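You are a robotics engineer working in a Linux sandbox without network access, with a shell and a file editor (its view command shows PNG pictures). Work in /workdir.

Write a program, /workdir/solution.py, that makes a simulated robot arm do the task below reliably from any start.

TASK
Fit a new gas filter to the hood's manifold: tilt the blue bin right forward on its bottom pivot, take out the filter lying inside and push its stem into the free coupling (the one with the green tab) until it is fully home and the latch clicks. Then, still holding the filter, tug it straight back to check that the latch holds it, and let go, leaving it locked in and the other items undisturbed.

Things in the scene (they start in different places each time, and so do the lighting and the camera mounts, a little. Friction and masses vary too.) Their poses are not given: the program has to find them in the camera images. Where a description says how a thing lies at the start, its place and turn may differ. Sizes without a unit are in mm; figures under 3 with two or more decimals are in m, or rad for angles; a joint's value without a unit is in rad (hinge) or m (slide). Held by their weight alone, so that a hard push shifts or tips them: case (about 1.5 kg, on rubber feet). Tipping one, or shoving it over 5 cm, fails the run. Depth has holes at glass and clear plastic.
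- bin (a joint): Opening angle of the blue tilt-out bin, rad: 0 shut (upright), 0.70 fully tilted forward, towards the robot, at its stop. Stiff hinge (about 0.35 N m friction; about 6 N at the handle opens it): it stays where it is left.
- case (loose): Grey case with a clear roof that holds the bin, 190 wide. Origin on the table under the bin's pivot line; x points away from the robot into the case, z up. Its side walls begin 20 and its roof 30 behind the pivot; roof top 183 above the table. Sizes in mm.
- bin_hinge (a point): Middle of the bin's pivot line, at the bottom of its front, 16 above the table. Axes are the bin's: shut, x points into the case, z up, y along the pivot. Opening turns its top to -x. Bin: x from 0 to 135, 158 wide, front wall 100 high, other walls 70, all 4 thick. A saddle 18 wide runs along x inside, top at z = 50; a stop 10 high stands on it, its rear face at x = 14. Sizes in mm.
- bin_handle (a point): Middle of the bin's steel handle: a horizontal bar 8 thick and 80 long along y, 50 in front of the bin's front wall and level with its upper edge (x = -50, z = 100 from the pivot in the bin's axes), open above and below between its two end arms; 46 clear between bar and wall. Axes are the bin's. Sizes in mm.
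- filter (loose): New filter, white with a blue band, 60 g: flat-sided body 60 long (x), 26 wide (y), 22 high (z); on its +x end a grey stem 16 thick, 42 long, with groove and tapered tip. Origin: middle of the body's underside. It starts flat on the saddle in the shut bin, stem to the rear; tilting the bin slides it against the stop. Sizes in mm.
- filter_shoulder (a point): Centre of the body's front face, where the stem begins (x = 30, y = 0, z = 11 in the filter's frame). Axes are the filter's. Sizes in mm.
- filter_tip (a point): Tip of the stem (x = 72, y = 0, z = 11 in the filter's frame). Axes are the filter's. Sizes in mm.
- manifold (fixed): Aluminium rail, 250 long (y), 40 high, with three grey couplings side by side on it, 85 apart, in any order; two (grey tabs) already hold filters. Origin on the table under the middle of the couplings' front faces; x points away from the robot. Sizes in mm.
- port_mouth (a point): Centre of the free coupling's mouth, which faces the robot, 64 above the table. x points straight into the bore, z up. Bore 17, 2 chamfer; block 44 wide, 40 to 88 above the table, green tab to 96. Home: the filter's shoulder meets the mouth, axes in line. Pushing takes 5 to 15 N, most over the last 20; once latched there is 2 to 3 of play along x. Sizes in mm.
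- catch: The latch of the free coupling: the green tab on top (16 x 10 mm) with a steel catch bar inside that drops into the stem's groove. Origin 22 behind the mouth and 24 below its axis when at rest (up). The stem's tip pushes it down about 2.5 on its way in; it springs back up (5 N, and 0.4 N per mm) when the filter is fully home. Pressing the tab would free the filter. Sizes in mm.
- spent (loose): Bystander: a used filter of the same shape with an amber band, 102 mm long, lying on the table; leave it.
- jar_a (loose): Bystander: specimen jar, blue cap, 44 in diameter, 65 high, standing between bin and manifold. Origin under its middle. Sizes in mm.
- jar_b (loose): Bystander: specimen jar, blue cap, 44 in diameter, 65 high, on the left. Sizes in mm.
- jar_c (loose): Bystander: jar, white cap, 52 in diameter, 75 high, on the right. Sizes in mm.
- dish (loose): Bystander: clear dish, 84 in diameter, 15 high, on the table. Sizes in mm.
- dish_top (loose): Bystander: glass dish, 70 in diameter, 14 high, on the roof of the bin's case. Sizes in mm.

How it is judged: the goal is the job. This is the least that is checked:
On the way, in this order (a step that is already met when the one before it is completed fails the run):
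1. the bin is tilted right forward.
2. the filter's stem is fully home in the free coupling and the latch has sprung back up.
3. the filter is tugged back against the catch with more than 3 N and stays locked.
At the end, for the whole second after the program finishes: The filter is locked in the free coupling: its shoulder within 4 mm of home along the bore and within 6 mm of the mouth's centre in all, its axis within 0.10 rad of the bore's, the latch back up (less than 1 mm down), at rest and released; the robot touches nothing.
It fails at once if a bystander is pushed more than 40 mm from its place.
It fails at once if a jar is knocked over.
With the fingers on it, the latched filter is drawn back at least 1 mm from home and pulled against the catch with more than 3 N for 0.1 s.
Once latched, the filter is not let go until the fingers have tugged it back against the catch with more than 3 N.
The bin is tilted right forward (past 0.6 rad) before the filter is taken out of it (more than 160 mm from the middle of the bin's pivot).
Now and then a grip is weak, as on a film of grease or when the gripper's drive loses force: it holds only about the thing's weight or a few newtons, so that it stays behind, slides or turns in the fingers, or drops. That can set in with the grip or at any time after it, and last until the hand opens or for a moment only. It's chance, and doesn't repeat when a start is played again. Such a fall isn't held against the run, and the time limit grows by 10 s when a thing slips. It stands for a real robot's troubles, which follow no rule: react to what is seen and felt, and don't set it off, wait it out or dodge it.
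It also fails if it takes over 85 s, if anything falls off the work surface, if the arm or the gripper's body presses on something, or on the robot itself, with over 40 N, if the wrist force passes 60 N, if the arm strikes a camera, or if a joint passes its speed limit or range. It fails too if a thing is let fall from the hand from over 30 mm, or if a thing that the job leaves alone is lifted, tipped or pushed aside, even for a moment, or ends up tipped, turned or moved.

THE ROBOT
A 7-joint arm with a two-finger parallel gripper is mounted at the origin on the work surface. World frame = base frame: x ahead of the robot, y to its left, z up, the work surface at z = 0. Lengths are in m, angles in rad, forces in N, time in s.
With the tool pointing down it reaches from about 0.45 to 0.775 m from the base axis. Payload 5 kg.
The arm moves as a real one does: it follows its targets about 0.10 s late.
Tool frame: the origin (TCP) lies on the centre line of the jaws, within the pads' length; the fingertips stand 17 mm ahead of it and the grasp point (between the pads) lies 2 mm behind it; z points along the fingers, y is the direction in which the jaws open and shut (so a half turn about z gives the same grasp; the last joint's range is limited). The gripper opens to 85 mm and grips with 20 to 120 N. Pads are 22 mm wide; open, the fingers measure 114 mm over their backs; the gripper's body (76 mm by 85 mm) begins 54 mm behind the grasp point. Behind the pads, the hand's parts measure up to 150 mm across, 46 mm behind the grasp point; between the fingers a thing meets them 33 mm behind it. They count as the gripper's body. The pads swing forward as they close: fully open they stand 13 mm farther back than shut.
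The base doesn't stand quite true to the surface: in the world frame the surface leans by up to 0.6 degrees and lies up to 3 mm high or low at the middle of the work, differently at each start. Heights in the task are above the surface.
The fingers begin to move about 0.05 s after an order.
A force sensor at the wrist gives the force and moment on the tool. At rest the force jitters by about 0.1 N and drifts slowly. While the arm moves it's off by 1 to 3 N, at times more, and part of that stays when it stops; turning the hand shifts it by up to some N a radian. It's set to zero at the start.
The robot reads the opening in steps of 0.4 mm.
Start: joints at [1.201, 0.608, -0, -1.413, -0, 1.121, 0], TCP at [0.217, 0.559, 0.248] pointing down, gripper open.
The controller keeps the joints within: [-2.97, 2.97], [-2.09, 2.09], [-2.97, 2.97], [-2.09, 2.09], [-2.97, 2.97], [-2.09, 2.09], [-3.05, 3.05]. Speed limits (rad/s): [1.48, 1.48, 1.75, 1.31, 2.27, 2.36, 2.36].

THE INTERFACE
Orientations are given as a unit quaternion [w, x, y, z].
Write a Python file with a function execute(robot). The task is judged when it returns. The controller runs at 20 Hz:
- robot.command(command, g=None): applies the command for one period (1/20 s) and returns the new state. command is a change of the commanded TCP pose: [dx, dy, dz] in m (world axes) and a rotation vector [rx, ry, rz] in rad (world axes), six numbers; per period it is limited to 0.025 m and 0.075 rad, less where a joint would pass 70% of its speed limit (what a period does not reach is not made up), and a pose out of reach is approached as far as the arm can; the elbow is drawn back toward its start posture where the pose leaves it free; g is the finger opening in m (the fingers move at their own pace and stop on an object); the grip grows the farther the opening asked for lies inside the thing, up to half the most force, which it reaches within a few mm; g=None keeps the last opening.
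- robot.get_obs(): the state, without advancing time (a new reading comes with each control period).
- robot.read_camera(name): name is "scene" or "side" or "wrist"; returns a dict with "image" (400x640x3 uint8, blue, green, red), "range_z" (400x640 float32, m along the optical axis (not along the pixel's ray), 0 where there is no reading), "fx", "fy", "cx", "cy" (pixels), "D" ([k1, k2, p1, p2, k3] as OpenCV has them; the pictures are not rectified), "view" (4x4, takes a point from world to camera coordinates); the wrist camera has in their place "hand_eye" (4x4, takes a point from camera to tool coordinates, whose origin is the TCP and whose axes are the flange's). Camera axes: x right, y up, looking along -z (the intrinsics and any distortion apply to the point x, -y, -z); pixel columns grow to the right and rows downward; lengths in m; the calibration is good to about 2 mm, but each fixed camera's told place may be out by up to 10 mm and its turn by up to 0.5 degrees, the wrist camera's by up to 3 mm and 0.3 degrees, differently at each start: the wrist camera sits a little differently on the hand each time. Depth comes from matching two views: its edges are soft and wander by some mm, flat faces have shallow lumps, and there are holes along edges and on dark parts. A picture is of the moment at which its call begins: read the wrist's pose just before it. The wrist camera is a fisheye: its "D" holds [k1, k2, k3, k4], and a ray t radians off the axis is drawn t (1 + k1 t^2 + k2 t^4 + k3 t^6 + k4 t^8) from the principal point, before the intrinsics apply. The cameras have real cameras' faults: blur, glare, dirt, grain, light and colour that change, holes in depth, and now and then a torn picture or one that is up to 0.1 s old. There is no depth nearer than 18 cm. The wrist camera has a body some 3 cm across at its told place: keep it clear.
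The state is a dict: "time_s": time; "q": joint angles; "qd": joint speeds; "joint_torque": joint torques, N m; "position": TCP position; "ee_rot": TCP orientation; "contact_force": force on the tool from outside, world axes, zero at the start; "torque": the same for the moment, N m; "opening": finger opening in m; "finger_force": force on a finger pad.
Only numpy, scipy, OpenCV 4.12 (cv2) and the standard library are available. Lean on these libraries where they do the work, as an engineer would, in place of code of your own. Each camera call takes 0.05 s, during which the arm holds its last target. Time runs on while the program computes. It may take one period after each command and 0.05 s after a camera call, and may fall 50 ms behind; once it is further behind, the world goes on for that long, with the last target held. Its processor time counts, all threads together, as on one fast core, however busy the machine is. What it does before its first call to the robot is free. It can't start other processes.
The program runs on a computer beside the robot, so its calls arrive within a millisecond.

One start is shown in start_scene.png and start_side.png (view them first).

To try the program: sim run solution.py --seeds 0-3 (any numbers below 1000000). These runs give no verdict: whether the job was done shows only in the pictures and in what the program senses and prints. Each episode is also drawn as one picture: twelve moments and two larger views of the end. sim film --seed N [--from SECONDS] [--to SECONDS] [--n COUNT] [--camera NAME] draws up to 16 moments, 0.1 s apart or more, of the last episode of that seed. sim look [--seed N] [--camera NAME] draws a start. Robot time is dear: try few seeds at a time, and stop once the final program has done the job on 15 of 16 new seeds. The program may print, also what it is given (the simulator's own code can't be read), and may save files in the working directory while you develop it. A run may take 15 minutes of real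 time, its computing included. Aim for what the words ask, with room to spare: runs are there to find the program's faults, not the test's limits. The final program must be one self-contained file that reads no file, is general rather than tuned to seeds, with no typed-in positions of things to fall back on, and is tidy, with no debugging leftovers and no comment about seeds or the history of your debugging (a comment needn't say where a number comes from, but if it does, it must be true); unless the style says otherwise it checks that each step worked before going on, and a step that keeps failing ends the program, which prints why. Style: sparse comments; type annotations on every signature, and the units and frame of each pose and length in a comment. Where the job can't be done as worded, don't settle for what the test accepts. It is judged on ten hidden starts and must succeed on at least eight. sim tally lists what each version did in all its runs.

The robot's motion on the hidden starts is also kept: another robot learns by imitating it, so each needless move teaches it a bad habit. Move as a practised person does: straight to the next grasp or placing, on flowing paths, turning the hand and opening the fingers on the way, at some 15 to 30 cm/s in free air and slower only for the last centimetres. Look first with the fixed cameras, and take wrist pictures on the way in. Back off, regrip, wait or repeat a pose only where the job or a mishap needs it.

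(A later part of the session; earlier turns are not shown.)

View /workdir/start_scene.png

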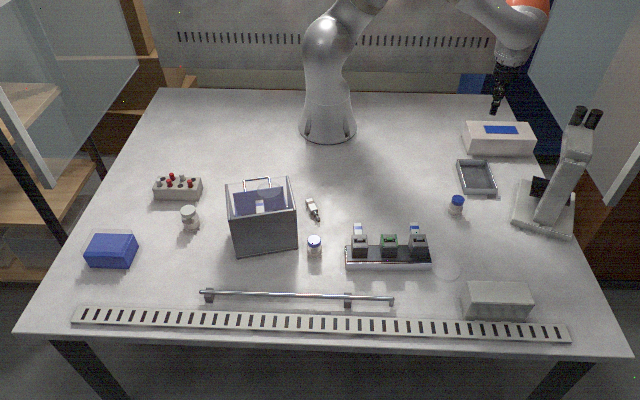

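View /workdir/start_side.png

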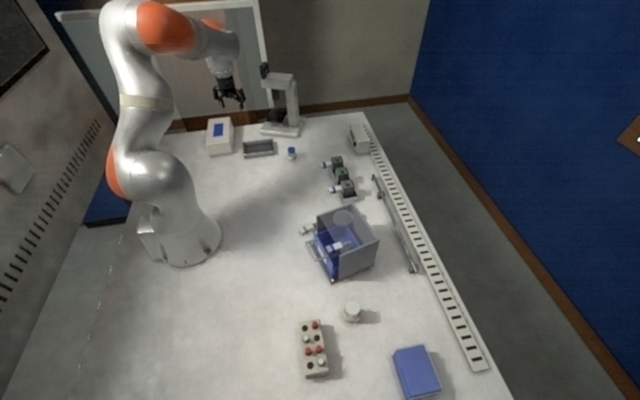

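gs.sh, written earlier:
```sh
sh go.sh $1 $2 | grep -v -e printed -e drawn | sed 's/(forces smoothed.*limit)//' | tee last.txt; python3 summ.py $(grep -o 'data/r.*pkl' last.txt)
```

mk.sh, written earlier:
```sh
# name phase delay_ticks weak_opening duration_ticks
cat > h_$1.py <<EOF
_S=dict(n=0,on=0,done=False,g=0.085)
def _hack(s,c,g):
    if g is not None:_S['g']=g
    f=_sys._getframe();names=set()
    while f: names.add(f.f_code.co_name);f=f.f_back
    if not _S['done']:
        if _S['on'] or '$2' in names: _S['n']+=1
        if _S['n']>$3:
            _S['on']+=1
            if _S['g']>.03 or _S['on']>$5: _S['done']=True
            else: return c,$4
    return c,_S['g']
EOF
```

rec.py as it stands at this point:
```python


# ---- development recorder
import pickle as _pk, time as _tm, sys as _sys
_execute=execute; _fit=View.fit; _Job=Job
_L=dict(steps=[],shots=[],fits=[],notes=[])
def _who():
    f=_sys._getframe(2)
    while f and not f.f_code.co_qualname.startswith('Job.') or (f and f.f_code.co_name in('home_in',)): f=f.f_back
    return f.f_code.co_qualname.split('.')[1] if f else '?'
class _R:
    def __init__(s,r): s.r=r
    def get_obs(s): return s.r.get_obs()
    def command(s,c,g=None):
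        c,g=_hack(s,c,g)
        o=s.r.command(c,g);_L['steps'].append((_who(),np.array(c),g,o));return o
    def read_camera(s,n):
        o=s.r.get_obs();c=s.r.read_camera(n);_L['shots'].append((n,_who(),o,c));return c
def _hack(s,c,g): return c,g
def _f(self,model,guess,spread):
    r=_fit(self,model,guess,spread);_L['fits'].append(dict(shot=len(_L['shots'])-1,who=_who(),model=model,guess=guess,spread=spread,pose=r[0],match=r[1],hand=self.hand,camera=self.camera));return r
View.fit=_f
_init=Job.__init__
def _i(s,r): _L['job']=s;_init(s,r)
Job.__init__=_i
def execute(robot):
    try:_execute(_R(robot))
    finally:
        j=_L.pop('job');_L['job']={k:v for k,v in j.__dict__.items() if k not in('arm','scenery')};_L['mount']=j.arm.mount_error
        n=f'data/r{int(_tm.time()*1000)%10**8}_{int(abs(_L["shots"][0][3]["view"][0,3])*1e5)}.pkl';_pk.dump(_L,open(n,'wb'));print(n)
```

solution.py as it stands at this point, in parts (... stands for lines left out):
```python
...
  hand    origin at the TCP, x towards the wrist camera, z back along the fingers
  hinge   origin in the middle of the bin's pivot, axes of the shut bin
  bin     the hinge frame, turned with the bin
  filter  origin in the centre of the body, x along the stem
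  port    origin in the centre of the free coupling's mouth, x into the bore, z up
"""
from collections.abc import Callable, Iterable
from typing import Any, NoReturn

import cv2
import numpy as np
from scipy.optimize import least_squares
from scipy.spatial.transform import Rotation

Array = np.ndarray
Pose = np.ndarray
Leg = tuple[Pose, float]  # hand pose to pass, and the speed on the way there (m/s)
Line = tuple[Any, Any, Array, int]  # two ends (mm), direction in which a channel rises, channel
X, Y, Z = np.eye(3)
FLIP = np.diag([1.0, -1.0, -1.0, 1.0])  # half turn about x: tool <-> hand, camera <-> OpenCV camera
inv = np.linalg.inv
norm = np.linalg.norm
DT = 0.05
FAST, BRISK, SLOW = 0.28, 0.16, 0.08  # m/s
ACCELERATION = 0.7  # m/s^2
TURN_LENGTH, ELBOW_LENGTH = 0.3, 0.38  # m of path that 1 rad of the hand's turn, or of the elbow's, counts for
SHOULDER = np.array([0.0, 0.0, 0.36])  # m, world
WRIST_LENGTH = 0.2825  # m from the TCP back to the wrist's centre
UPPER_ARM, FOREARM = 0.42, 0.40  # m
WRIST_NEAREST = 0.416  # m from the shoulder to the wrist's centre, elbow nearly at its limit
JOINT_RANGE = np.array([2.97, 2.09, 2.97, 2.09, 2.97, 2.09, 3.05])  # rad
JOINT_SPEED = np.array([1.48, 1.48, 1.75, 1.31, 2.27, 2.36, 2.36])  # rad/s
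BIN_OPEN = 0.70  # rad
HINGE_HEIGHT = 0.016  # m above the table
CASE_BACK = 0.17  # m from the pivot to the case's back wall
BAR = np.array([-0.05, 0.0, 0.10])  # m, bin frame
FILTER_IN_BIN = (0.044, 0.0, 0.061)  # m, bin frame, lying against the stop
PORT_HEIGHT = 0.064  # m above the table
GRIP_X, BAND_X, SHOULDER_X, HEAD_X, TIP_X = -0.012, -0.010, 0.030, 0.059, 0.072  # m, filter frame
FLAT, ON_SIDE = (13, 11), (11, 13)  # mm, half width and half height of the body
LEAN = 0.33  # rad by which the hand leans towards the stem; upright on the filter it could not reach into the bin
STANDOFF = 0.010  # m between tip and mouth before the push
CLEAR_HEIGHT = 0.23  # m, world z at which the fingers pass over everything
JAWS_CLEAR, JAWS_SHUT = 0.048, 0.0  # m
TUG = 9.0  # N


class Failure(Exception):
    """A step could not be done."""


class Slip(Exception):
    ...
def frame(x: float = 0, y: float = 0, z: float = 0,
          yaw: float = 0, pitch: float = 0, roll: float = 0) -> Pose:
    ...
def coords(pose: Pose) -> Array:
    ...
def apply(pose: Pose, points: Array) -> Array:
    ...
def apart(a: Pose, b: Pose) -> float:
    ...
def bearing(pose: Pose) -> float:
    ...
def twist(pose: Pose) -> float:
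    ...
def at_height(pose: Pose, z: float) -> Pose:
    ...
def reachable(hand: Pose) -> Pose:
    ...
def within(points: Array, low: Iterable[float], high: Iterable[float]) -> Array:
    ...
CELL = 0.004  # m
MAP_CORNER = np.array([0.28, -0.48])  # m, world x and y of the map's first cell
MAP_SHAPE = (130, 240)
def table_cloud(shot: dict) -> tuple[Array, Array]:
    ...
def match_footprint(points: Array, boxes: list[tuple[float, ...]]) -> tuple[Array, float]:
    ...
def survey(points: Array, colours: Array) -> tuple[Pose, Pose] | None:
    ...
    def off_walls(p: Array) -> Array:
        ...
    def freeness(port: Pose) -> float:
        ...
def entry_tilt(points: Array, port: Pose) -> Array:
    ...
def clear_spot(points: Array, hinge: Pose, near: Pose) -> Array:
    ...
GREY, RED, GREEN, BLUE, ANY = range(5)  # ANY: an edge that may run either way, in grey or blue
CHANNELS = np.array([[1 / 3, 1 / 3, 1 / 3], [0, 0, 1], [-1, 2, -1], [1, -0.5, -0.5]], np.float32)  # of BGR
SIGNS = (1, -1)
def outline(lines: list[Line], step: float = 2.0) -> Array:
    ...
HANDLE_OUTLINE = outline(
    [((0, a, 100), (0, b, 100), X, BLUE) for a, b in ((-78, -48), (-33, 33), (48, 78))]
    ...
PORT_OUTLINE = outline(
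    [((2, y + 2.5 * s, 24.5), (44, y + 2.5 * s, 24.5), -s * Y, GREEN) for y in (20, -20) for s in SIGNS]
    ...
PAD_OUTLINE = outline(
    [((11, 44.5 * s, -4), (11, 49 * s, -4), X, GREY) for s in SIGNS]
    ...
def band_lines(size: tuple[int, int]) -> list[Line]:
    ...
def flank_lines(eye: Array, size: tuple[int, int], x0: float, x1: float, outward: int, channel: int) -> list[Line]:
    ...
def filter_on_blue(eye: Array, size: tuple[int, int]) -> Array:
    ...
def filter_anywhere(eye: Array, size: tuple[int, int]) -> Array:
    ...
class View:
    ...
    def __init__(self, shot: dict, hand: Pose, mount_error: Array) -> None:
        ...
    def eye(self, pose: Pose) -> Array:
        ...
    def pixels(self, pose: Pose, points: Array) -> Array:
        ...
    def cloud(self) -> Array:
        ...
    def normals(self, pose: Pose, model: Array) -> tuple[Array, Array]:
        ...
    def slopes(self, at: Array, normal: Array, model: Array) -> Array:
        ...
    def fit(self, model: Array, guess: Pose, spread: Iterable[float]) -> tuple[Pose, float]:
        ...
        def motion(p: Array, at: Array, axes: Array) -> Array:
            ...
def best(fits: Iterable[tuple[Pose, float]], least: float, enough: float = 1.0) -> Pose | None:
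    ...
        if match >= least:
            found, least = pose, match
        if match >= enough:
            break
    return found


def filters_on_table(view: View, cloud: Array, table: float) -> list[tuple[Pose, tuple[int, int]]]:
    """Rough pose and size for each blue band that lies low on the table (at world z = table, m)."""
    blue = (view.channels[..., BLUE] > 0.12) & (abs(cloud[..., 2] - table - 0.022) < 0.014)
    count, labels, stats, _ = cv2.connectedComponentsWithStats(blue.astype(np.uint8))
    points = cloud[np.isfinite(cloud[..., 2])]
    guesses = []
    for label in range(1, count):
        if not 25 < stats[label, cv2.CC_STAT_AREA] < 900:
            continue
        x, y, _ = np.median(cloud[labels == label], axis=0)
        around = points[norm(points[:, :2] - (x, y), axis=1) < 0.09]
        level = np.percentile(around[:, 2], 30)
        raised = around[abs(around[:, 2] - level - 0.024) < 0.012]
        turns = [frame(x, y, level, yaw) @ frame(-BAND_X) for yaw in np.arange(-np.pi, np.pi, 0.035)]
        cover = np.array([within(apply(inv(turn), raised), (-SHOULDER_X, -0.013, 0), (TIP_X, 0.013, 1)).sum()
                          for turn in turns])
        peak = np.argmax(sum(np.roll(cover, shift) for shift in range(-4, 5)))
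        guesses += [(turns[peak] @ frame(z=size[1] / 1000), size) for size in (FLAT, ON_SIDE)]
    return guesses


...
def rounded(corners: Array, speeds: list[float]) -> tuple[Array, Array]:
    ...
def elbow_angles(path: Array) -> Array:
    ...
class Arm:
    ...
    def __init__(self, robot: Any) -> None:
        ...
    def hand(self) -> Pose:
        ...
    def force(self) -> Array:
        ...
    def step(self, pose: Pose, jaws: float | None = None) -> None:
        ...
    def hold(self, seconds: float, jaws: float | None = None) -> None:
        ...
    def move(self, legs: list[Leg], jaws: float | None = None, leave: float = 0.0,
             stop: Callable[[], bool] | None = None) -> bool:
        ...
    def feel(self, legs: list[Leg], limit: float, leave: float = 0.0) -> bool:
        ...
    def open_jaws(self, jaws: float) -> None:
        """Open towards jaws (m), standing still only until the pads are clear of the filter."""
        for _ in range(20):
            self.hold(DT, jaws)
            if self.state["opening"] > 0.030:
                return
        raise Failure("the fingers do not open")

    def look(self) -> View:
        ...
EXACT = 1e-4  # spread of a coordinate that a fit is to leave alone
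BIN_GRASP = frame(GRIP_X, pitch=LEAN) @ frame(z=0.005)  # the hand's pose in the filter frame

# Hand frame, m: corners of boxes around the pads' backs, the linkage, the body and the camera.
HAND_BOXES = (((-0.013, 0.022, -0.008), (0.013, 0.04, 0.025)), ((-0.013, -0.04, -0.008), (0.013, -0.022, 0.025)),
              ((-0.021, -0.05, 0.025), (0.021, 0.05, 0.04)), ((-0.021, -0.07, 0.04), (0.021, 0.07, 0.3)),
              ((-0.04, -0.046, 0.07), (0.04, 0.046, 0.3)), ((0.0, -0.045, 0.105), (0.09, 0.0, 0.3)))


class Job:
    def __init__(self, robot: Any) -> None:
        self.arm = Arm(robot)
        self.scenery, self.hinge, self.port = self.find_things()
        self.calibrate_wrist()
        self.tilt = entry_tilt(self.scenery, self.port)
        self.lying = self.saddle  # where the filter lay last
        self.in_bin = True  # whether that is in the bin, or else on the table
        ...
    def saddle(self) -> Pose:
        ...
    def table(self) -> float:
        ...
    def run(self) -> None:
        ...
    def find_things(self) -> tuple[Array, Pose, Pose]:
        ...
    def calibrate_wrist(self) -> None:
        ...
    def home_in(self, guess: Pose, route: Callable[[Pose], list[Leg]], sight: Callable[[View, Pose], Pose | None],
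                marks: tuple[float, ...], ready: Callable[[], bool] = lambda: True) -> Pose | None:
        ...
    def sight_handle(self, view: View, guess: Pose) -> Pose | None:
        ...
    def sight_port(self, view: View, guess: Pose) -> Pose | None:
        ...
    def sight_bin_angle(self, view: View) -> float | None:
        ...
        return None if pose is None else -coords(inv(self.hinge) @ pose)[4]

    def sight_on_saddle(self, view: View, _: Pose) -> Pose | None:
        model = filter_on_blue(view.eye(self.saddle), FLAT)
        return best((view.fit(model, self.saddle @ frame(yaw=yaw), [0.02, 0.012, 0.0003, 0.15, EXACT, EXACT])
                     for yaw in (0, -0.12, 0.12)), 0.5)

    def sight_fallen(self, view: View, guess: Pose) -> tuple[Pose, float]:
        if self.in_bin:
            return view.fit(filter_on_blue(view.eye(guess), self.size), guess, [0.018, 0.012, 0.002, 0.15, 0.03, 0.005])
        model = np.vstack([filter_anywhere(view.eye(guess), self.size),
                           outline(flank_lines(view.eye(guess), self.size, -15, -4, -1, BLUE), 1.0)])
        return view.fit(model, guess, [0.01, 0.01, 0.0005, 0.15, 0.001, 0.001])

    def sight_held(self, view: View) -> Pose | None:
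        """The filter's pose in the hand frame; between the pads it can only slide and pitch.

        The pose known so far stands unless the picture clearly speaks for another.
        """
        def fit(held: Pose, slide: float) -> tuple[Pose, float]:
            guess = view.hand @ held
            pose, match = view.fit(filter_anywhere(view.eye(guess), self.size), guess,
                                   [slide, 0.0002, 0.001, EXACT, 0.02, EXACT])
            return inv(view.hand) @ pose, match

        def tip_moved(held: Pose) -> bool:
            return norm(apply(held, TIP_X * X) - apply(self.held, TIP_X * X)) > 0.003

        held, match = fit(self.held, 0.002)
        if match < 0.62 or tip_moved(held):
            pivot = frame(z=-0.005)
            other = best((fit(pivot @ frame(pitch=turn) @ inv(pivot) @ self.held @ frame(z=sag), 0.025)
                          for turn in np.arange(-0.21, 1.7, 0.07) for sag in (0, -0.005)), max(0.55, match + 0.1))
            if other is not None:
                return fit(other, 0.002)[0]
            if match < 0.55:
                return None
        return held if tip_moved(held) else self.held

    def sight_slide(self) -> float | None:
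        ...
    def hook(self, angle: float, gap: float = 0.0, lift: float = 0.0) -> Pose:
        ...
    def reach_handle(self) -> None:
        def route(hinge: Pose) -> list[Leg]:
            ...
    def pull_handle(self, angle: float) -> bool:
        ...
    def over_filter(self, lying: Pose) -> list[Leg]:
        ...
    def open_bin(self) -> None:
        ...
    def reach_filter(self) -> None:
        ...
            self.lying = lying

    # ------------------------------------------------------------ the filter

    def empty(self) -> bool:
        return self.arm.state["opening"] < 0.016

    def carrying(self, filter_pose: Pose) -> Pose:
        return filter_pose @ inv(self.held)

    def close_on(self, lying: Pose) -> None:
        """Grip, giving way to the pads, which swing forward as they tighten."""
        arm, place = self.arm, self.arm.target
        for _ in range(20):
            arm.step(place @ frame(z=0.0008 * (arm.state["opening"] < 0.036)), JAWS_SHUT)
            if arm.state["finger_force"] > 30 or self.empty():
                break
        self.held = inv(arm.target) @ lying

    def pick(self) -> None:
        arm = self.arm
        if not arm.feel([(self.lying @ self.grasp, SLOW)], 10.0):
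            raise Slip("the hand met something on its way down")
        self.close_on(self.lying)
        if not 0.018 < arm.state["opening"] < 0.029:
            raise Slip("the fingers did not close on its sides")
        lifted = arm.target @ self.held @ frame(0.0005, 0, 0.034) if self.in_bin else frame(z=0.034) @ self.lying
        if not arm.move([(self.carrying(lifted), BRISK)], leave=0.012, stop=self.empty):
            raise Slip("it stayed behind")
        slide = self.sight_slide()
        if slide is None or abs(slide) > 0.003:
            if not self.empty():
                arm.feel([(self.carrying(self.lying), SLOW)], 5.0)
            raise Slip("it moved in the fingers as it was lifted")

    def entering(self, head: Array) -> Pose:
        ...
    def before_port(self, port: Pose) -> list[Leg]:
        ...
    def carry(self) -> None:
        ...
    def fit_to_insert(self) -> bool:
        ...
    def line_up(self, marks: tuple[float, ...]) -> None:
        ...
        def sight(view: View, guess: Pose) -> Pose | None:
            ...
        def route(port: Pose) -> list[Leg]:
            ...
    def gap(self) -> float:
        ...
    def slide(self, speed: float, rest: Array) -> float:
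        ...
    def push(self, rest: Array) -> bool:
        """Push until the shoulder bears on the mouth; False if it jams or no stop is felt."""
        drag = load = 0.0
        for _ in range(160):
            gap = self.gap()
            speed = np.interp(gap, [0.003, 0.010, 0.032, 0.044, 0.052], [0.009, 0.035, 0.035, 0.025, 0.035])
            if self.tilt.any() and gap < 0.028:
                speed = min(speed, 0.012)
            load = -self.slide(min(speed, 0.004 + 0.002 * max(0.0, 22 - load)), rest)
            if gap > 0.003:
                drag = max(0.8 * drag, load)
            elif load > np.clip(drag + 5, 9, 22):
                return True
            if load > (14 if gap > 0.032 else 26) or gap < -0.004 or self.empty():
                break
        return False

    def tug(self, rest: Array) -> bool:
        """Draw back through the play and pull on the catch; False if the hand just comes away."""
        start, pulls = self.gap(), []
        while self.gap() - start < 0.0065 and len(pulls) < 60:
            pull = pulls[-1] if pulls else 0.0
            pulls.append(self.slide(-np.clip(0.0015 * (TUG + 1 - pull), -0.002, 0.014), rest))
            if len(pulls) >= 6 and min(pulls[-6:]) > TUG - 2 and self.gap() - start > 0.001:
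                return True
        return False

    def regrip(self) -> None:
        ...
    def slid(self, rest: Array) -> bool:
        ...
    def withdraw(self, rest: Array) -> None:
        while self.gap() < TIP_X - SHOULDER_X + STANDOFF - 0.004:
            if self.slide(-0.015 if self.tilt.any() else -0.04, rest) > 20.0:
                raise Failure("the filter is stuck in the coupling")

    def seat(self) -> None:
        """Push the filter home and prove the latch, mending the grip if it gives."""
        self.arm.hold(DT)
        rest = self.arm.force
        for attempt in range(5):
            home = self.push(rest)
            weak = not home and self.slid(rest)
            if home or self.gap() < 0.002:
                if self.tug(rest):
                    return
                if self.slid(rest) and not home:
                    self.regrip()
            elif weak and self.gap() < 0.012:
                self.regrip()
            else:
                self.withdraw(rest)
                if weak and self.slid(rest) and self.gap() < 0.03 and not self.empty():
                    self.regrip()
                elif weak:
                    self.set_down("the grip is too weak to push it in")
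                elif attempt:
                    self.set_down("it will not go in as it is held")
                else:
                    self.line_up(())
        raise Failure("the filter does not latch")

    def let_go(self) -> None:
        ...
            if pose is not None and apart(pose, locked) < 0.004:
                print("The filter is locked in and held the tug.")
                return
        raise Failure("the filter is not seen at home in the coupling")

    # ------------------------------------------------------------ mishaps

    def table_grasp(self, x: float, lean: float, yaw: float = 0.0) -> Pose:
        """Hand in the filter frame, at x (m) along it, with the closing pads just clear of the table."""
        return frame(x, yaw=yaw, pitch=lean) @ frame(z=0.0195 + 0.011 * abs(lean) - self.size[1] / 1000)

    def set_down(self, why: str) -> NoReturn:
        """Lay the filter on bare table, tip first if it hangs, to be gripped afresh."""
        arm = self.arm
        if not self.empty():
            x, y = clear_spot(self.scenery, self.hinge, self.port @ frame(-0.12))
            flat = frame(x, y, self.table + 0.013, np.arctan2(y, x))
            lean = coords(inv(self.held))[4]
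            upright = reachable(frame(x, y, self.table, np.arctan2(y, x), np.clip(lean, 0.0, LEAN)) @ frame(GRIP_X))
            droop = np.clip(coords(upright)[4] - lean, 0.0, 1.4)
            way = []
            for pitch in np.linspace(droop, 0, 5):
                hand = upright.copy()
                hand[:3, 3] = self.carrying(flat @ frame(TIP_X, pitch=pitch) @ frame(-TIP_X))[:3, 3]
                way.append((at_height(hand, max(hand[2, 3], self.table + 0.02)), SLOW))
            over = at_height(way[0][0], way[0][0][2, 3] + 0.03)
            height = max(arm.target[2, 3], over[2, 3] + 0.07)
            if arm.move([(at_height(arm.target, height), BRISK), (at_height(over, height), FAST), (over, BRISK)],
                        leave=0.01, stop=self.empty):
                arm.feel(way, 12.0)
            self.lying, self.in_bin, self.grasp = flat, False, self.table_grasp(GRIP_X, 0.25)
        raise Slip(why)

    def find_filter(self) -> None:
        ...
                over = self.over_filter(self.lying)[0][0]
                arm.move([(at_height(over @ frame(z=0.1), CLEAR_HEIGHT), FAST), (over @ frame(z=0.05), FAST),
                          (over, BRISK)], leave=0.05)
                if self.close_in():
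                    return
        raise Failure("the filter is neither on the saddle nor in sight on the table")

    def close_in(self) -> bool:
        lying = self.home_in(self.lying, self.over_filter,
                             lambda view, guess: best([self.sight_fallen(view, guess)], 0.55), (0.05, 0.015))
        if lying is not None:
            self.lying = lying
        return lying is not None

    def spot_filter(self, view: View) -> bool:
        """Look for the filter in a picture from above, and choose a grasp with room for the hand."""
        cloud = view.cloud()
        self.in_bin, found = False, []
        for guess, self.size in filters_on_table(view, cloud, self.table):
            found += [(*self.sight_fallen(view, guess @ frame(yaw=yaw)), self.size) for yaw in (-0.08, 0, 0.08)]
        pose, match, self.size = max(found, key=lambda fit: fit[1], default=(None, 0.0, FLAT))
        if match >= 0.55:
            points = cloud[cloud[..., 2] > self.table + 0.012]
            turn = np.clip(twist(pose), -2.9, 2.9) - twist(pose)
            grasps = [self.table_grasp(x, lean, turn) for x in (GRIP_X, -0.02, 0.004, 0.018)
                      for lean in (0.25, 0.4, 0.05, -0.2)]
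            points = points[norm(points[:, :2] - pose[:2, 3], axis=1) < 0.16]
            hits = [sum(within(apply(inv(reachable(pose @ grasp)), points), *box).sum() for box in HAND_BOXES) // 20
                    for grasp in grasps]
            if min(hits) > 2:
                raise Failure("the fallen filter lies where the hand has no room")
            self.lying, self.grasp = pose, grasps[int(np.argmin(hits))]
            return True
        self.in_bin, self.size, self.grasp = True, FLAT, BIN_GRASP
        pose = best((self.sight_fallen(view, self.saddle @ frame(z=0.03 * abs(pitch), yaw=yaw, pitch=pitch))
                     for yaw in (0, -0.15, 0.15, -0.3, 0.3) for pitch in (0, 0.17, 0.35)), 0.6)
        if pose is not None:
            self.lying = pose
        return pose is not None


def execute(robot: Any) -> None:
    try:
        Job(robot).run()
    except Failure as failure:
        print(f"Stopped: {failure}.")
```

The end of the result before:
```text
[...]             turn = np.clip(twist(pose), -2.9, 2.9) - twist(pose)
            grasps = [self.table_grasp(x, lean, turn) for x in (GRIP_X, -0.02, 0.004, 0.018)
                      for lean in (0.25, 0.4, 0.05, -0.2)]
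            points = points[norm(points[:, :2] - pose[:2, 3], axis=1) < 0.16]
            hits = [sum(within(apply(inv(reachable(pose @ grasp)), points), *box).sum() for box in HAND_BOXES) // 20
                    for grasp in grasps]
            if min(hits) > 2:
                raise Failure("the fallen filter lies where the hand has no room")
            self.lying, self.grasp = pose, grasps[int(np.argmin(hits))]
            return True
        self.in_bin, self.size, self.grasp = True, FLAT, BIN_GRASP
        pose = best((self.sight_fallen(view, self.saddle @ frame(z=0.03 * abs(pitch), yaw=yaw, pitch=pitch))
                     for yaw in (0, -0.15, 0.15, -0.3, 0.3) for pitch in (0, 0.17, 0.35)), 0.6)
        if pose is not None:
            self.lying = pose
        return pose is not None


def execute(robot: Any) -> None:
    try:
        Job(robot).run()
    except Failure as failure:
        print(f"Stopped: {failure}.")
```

```bash
cd /workdir; python3 - <<'E'
s=open('solution.py').read()
def rep(a,b):
    global s
    assert s.count(a)==1,a
    s=s.replace(a,b)
def between(a,b,new):
    global s
    i=s.index(a);j=s.index(b,i) if b else len(s);s=s[:i]+new+s[j:]
rep("self.table + 0.02)), SLOW","self.table + 0.024)), SLOW")
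rep("TUG = 9.0  # N","TUG = 10.0  # N\nFEEBLE = 6.0  # N on a pad, too little for the push and the tug")
rep("0.0015 * (TUG + 1 - pull)","0.0015 * (TUG - pull)");rep("> TUG - 2 and","> 0.7 * TUG and")
rep('''table: float) -> list[tuple[Pose, tuple[int, int]]]:
    """Rough pose and size for each blue band''','''table: float) -> list[Pose]:
    """Rough poses of a flat filter for each blue band''')
rep('''        guesses += [(turns[peak] @ frame(z=size[1] / 1000), size) for size in (FLAT, ON_SIDE)]''','''        guesses += [turns[peak] @ frame(z=FLAT[1] / 1000, yaw=yaw) for yaw in (-0.08, 0, 0.08)]''')
between("    def sight_fallen","    def sight_held",'''    def sight_in_bin(self, view: View, guess: Pose) -> Pose | None:
        """The filter after a slip, when it may lie askew on the saddle or with its rear on the stop."""
        guesses = [guess] + [self.saddle @ frame(z=0.03 * pitch, yaw=yaw, pitch=pitch)
                             for yaw in (0, -0.15, 0.15, -0.3, 0.3) for pitch in (0, 0.17, 0.35)]
        return best((view.fit(filter_on_blue(view.eye(g), FLAT), g, [0.018, 0.012, 0.001, 0.15, 0.02, 0.005])
                     for g in guesses), 0.6, 0.75)

    def sight_on_table(self, view: View, *guesses: Pose) -> Pose | None:
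        """The filter on the table; also notes which of its faces it lies on."""
        fits = []
        for size, guess in product((FLAT, ON_SIDE), guesses):
            start = frame(z=(size[1] - self.size[1]) / 1000) @ guess
            eye = view.eye(start)
            model = np.vstack([filter_anywhere(eye, size), outline(flank_lines(eye, size, -15, -5, -1, BLUE), 0.7)])
            fits.append((*view.fit(model, start, [0.01, 0.01, 0.0005, 0.15, 0.001, 0.001]), size))
        pose, match, size = max(fits, key=lambda fit: fit[1], default=(None, 0.0, FLAT))
        if match < 0.55:
            return None
        self.size = size
        return pose

''')
rep("from typing","from itertools import product\nfrom typing")
between("    def close_in","def execute",'''    def close_in(self) -> bool:
        sight = self.sight_in_bin if self.in_bin else self.sight_on_table
        lying = self.home_in(self.lying, self.over_filter, sight, (0.05, 0.015))
        if lying is not None:
            self.lying = lying
        return lying is not None

    def spot_filter(self, view: View) -> bool:
        """Look for the filter in a picture from above, and choose a grasp for it."""
        cloud = view.cloud()
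        self.size = FLAT
        if (pose := self.sight_on_table(view, *filters_on_table(view, cloud, self.table))) is not None:
            self.in_bin, self.grasp = False, roomy_grasp(pose, cloud[cloud[..., 2] > self.table + 0.012])
        elif (pose := self.sight_in_bin(view, self.saddle)) is not None:
            self.in_bin, self.grasp = True, BIN_GRASP
        else:
            return False
        self.lying = pose
        return True


''')
between("    def table_grasp","    def set_down","")
rep("self.table_grasp(GRIP_X, 0.25)","table_grasp(GRIP_X, 0.25)")
rep('''class Job:
''','''def table_grasp(x: float, lean: float, yaw: float = 0.0) -> Pose:
    """Hand in the filter frame, at x (m) along it, with the closing pads just clear of the table."""
    return frame(x, yaw=yaw, pitch=lean) @ frame(z=0.0085 + 0.011 * abs(lean))


def roomy_grasp(lying: Pose, points: Array) -> Pose:
    """The table_grasp that keeps the hand clearest of the points (m, world) and its last joint in range."""
    turn = np.clip(twist(lying), -2.8, 2.8) - twist(lying)
    grasps = [table_grasp(x, lean, turn) for x in (GRIP_X, -0.02, 0.004, 0.018) for lean in (0.25, 0.4, 0.05, -0.2)]
    points = points[norm(points[:, :2] - lying[:2, 3], axis=1) < 0.16]
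    hits = [sum(within(apply(inv(reachable(lying @ grasp)), points), *box).sum() for box in HAND_BOXES) // 20
            for grasp in grasps]
    if min(hits) > 2:
        raise Failure("the fallen filter lies where the hand has no room")
    return grasps[int(np.argmin(hits))]


class Job:
    """The steps of the job, and what is known of the things so far."""

''')
rep('''        for _ in range(20):
            arm.step(place @ frame(z=0.0008 * (arm.state["opening"] < 0.036)), JAWS_SHUT)
            if arm.state["finger_force"] > 30 or self.empty():
                break
''','''        openings = [arm.state["opening"]]
        for _ in range(20):
            arm.step(place @ frame(z=0.0008 * (openings[-1] < 0.036)), JAWS_SHUT)
            openings.append(arm.state["opening"])
            if arm.state["finger_force"] > 30 or self.empty() or (len(openings) > 5 and np.ptp(openings[-4:]) < 0.001):
                break
''')
rep('''    def carrying(self''','''    def feeble(self) -> bool:
        return self.arm.state["finger_force"] < FEEBLE

    def carrying(self''')
rep('''            raise Slip("the fingers did not close on its sides")
''','''            raise Slip("the fingers did not close on its sides")
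        if self.feeble():
            raise Slip("the fingers barely press on it")
        self.size = ON_SIDE if arm.state["opening"] < 0.023 else FLAT
''')
rep('''            if load > (14 if gap > 0.032 else 26) or gap < -0.004 or self.empty():
                break
''','''            if load > (14 if gap > 0.032 else 26) or gap < -0.004 or self.empty():
                break
            if 0.007 < gap < 0.011 and self.feeble():  # once latched, it could not be let go without the tug
                break
''')
rep("False if it jams or no stop is felt","False if it jams or the grip gives")
rep('''        while self.gap() < TIP_X - SHOULDER_X + STANDOFF - 0.004:
            if self.slide(-0.015 if self.tilt.any() else -0.04, rest) > 20.0:
                raise Failure("the filter is stuck in the coupling")
''','''        for _ in range(120):
            if self.gap() > TIP_X - SHOULDER_X + STANDOFF - 0.004:
                return
            if self.slide(-0.015 if self.tilt.any() else -0.04, rest) > 20.0:
                break
        raise Failure("the filter is stuck in the coupling")
''')
rep('''            weak = not home and self.slid(rest)
            if home or self.gap() < 0.002:
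                if self.tug(rest):
                    return
                if self.slid(rest) and not home:
                    self.regrip()
''','''            weak = not home and (self.slid(rest) or self.feeble())
            if home or self.gap() < (0.004 if weak else 0.007):
                if self.tug(rest):
                    return
                if self.slid(rest) and not home or weak:
                    self.regrip()
''')
rep("if self.slid(rest) and not home or weak:","if (self.slid(rest) and not home) or weak:")
rep("self.gap() < 0.03 and not self.empty():","self.gap() < 0.03:")
open('solution.py','w').write(s)
E
cat > mk2.sh <<'E'
sh mk.sh "$@"; sed -i "s/o=s.r.command/o=s.r.command/" h_$1.py
cat >> h_$1.py <<EOF
Job.feeble=lambda s:False
EOF
E
sh mk2.sh turn carry 22 0.025992 999; sh mk2.sh stay pick 14 0.02605 999;  sh mk2.sh push push 19 0.025992 999; sh mk2.sh tug tug 0 0.02599 999; sh mk2.sh jolt carry 24 0.0261 2
for t in "23 turn" "24 stay" "25 push" "26 tug" "27 jolt"; do set -- $t; sh gs.sh $1 h_$2.py | cut -c1-330|grep -v -e clear -e '^1 run'; done
```

```text
seed 23: ran (25.77 s, 1.88 s of it while the program computed)
  peaks : {'wrist_N': 13.11, 'joint_speed': 0.53}
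    Picking the filter up again: it could not be lined up with the coupling.
    Picking the filter up again: the hand met something on its way down.
    Picking the filter up again: the hand met something on its way down.
    Picking the filter up again: the hand met something on its way down.
    Stopped: the filter keeps slipping.
    data/r22538133_5658.pkl
== data/r22538133_5658.pkl r 0.571 port [  32.9 -398.3  -41.8] tilt [0. 0.] held [-10.1   0.    5.5  -0.  330.    0. ] mount [ 3.2 -0.2 -3.4]
   calibr:0.84 handle:0.86 handle:0.89 on_sad:0.87 on_sad:0.80 slide:1.00 held:0.16 port:1.00 held:0.13 port:1.00 held:0.13 port:1.00 held:0.15 port:1.00 held:0.16 port:1.00 held:0.14 port:1.00 held:0.13 port:1.00 held:0.15 port:1.00 on_tab:0.04 on_tab:0.04 on_tab:0.04 on_tab:0.04 on_tab:0.04 on_tab:0.04 on_tab:0.04 on_tab:0.04 
   F reach_handle:3.5 pull_handle:7.6 reach_filter:3.6 pick:15.2 close_on:0.9 carry:3.3 line_up:2.8 set_down:3.1 find_filter:6.3 close_in:1.6
seed 24: ran (19.7 s, 0.05 s of it while the program computed)
  peaks : {'wrist_N': 15.36, 'joint_speed': 0.48}
    Picking the filter up again: it moved in the fingers as it was lifted.
    The filter is locked in and held the tug.
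    data/r22557392_4070.pkl
== data/r22557392_4070.pkl r 0.583 port [ 66.6 563.9 -80.5] tilt [0. 0.] held [-10.1   0.    5.5  -0.  330.   -0. ] mount [ 0.2 -2.8 -0.1]
   calibr:0.85 handle:0.86 handle:0.73 on_sad:0.96 on_sad:0.99 slide:0.47 in_bin:0.97 in_bin:0.98 slide:0.97 held:0.87 port:0.97 held:0.84 port:0.92 let_go:1.00
   F reach_handle:2.6 pull_handle:7.5 reach_filter:2.7 pick:3.4 close_on:1.2 find_filter:1.7 carry:3.1 line_up:2.6 seat:1.9 slide:16.3 let_go:10.6
   home gap -1.4 push 11.3 drag 8.0 lat [ 4.7 10.1] tug 15.6 for 0.30s back 3.5 dyz [ 0.5 -1.6]
seed 25: ran (24.96 s, 1.46 s of it while the program computed)
  peaks : {'wrist_N': 11.09, 'joint_speed': 0.46}
    Picking the filter up again: it was lost from sight at the coupling.
    Stopped: the filter is neither on the saddle nor in sight on the table.
    data/r22590154_6123.pkl
== data/r22590154_6123.pkl r 0.540 port [ -24.2 -510.1  142.9] tilt [0. 0.] held [-10.1   0.    5.5  -0.  330.    0. ] mount [ 3.7 -2.4 -1.4]
   calibr:0.84 handle:0.79 handle:0.84 on_sad:0.87 on_sad:0.88 slide:1.00 held:0.84 port:1.00 held:0.81 port:1.00 slide:0.45 on_tab:0.41 in_bin:0.41 on_tab:0.50 in_bin:0.41 on_tab:0.32 in_bin:0.45 on_tab:0.42 in_bin:0.44
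   F reach_handle:3.0 pull_handle:7.8 reach_filter:3.5 pick:1.9 close_on:0.7 carry:2.8 line_up:2.1 seat:1.2 slide:11.0 regrip:2.4 find_filter:3.2
   home gap -7.3 push 6.0 drag 6.0 lat [ 1.1 10.2] tug 1.9 for 0.00s back 55.5 dyz [-0.3  1.6]
seed 26: ran (19.37 s, 0.27 s of it while the program computed)
  peaks : {'wrist_N': 13.53, 'joint_speed': 0.49}
    The filter is locked in and held the tug.
    data/r22615307_4256.pkl
== data/r22615307_4256.pkl r 0.583 port [-100.5 -503.6 -458. ] tilt [0. 0.] held [-10.1  -0.    5.5  -0.  330.    0. ] mount [ 4.7 -1.2 -1.5]
   calibr:0.84 handle:0.89 handle:0.80 on_sad:0.84 on_sad:0.81 slide:1.00 held:0.87 port:1.00 held:0.85 port:1.00 slide:1.00 slide:1.00 slide:1.00 let_go:1.00
   F reach_handle:2.7 pull_handle:7.4 reach_filter:2.3 pick:2.5 close_on:1.0 carry:2.8 line_up:2.7 seat:1.6 slide:14.4 regrip:0.8 let_go:10.3
   home gap -2.9 push 13.6 drag 9.2 lat [ 2.3 11.4] tug 13.7 for 0.30s back 3.9 dyz [0.1 2.7]
seed 27: stopped at 40.20 s: the program stopped with an error, or used up its computing time (40.2 s, 3.75 s of it while the program computed)
  peaks : {'wrist_N': 6.89, 'joint_speed': 0.54}
    Traceback (most recent call last):
      File "/workdir/dev.py", line 1098, in execute
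        n=f'data/r{int(_tm.time()*1000)%10**8}_{int(abs(_L["shots"][0][3]["view"][0,3])*1e5)}.pkl';_pk.dump(_L,open(n,'wb'));print(n)
                                                                                                   ~~~~~~~~^^^^^^^^^^^^^^^^^
    OSError: [Errno 27] File too large
    Picking the filter up again: it dropped.
    Picking the filter up again: it slid or turned too far.
    Picking the filter up again: it could not be lined up with the coupling.
    Picking the filter up again: it could not be lined up with the coupling.
    Stopped: the filter keeps slipping.
Traceback (most recent call last):
  File "/workdir/summ.py", line 9, in <module>
    L=pickle.load(open(fn,'rb'));J=L['job'];H,P=J['hinge'],J['port'];S=L['steps']
                  ~~~~^^^^^^^^^
FileNotFoundError: [Errno 2] No such file or directory: 'data/r{int(_tm.time()*1000)%10**8}_{int(abs(_L["shots"][0][3]["view"][0,3])*1e5)}.pkl'
```

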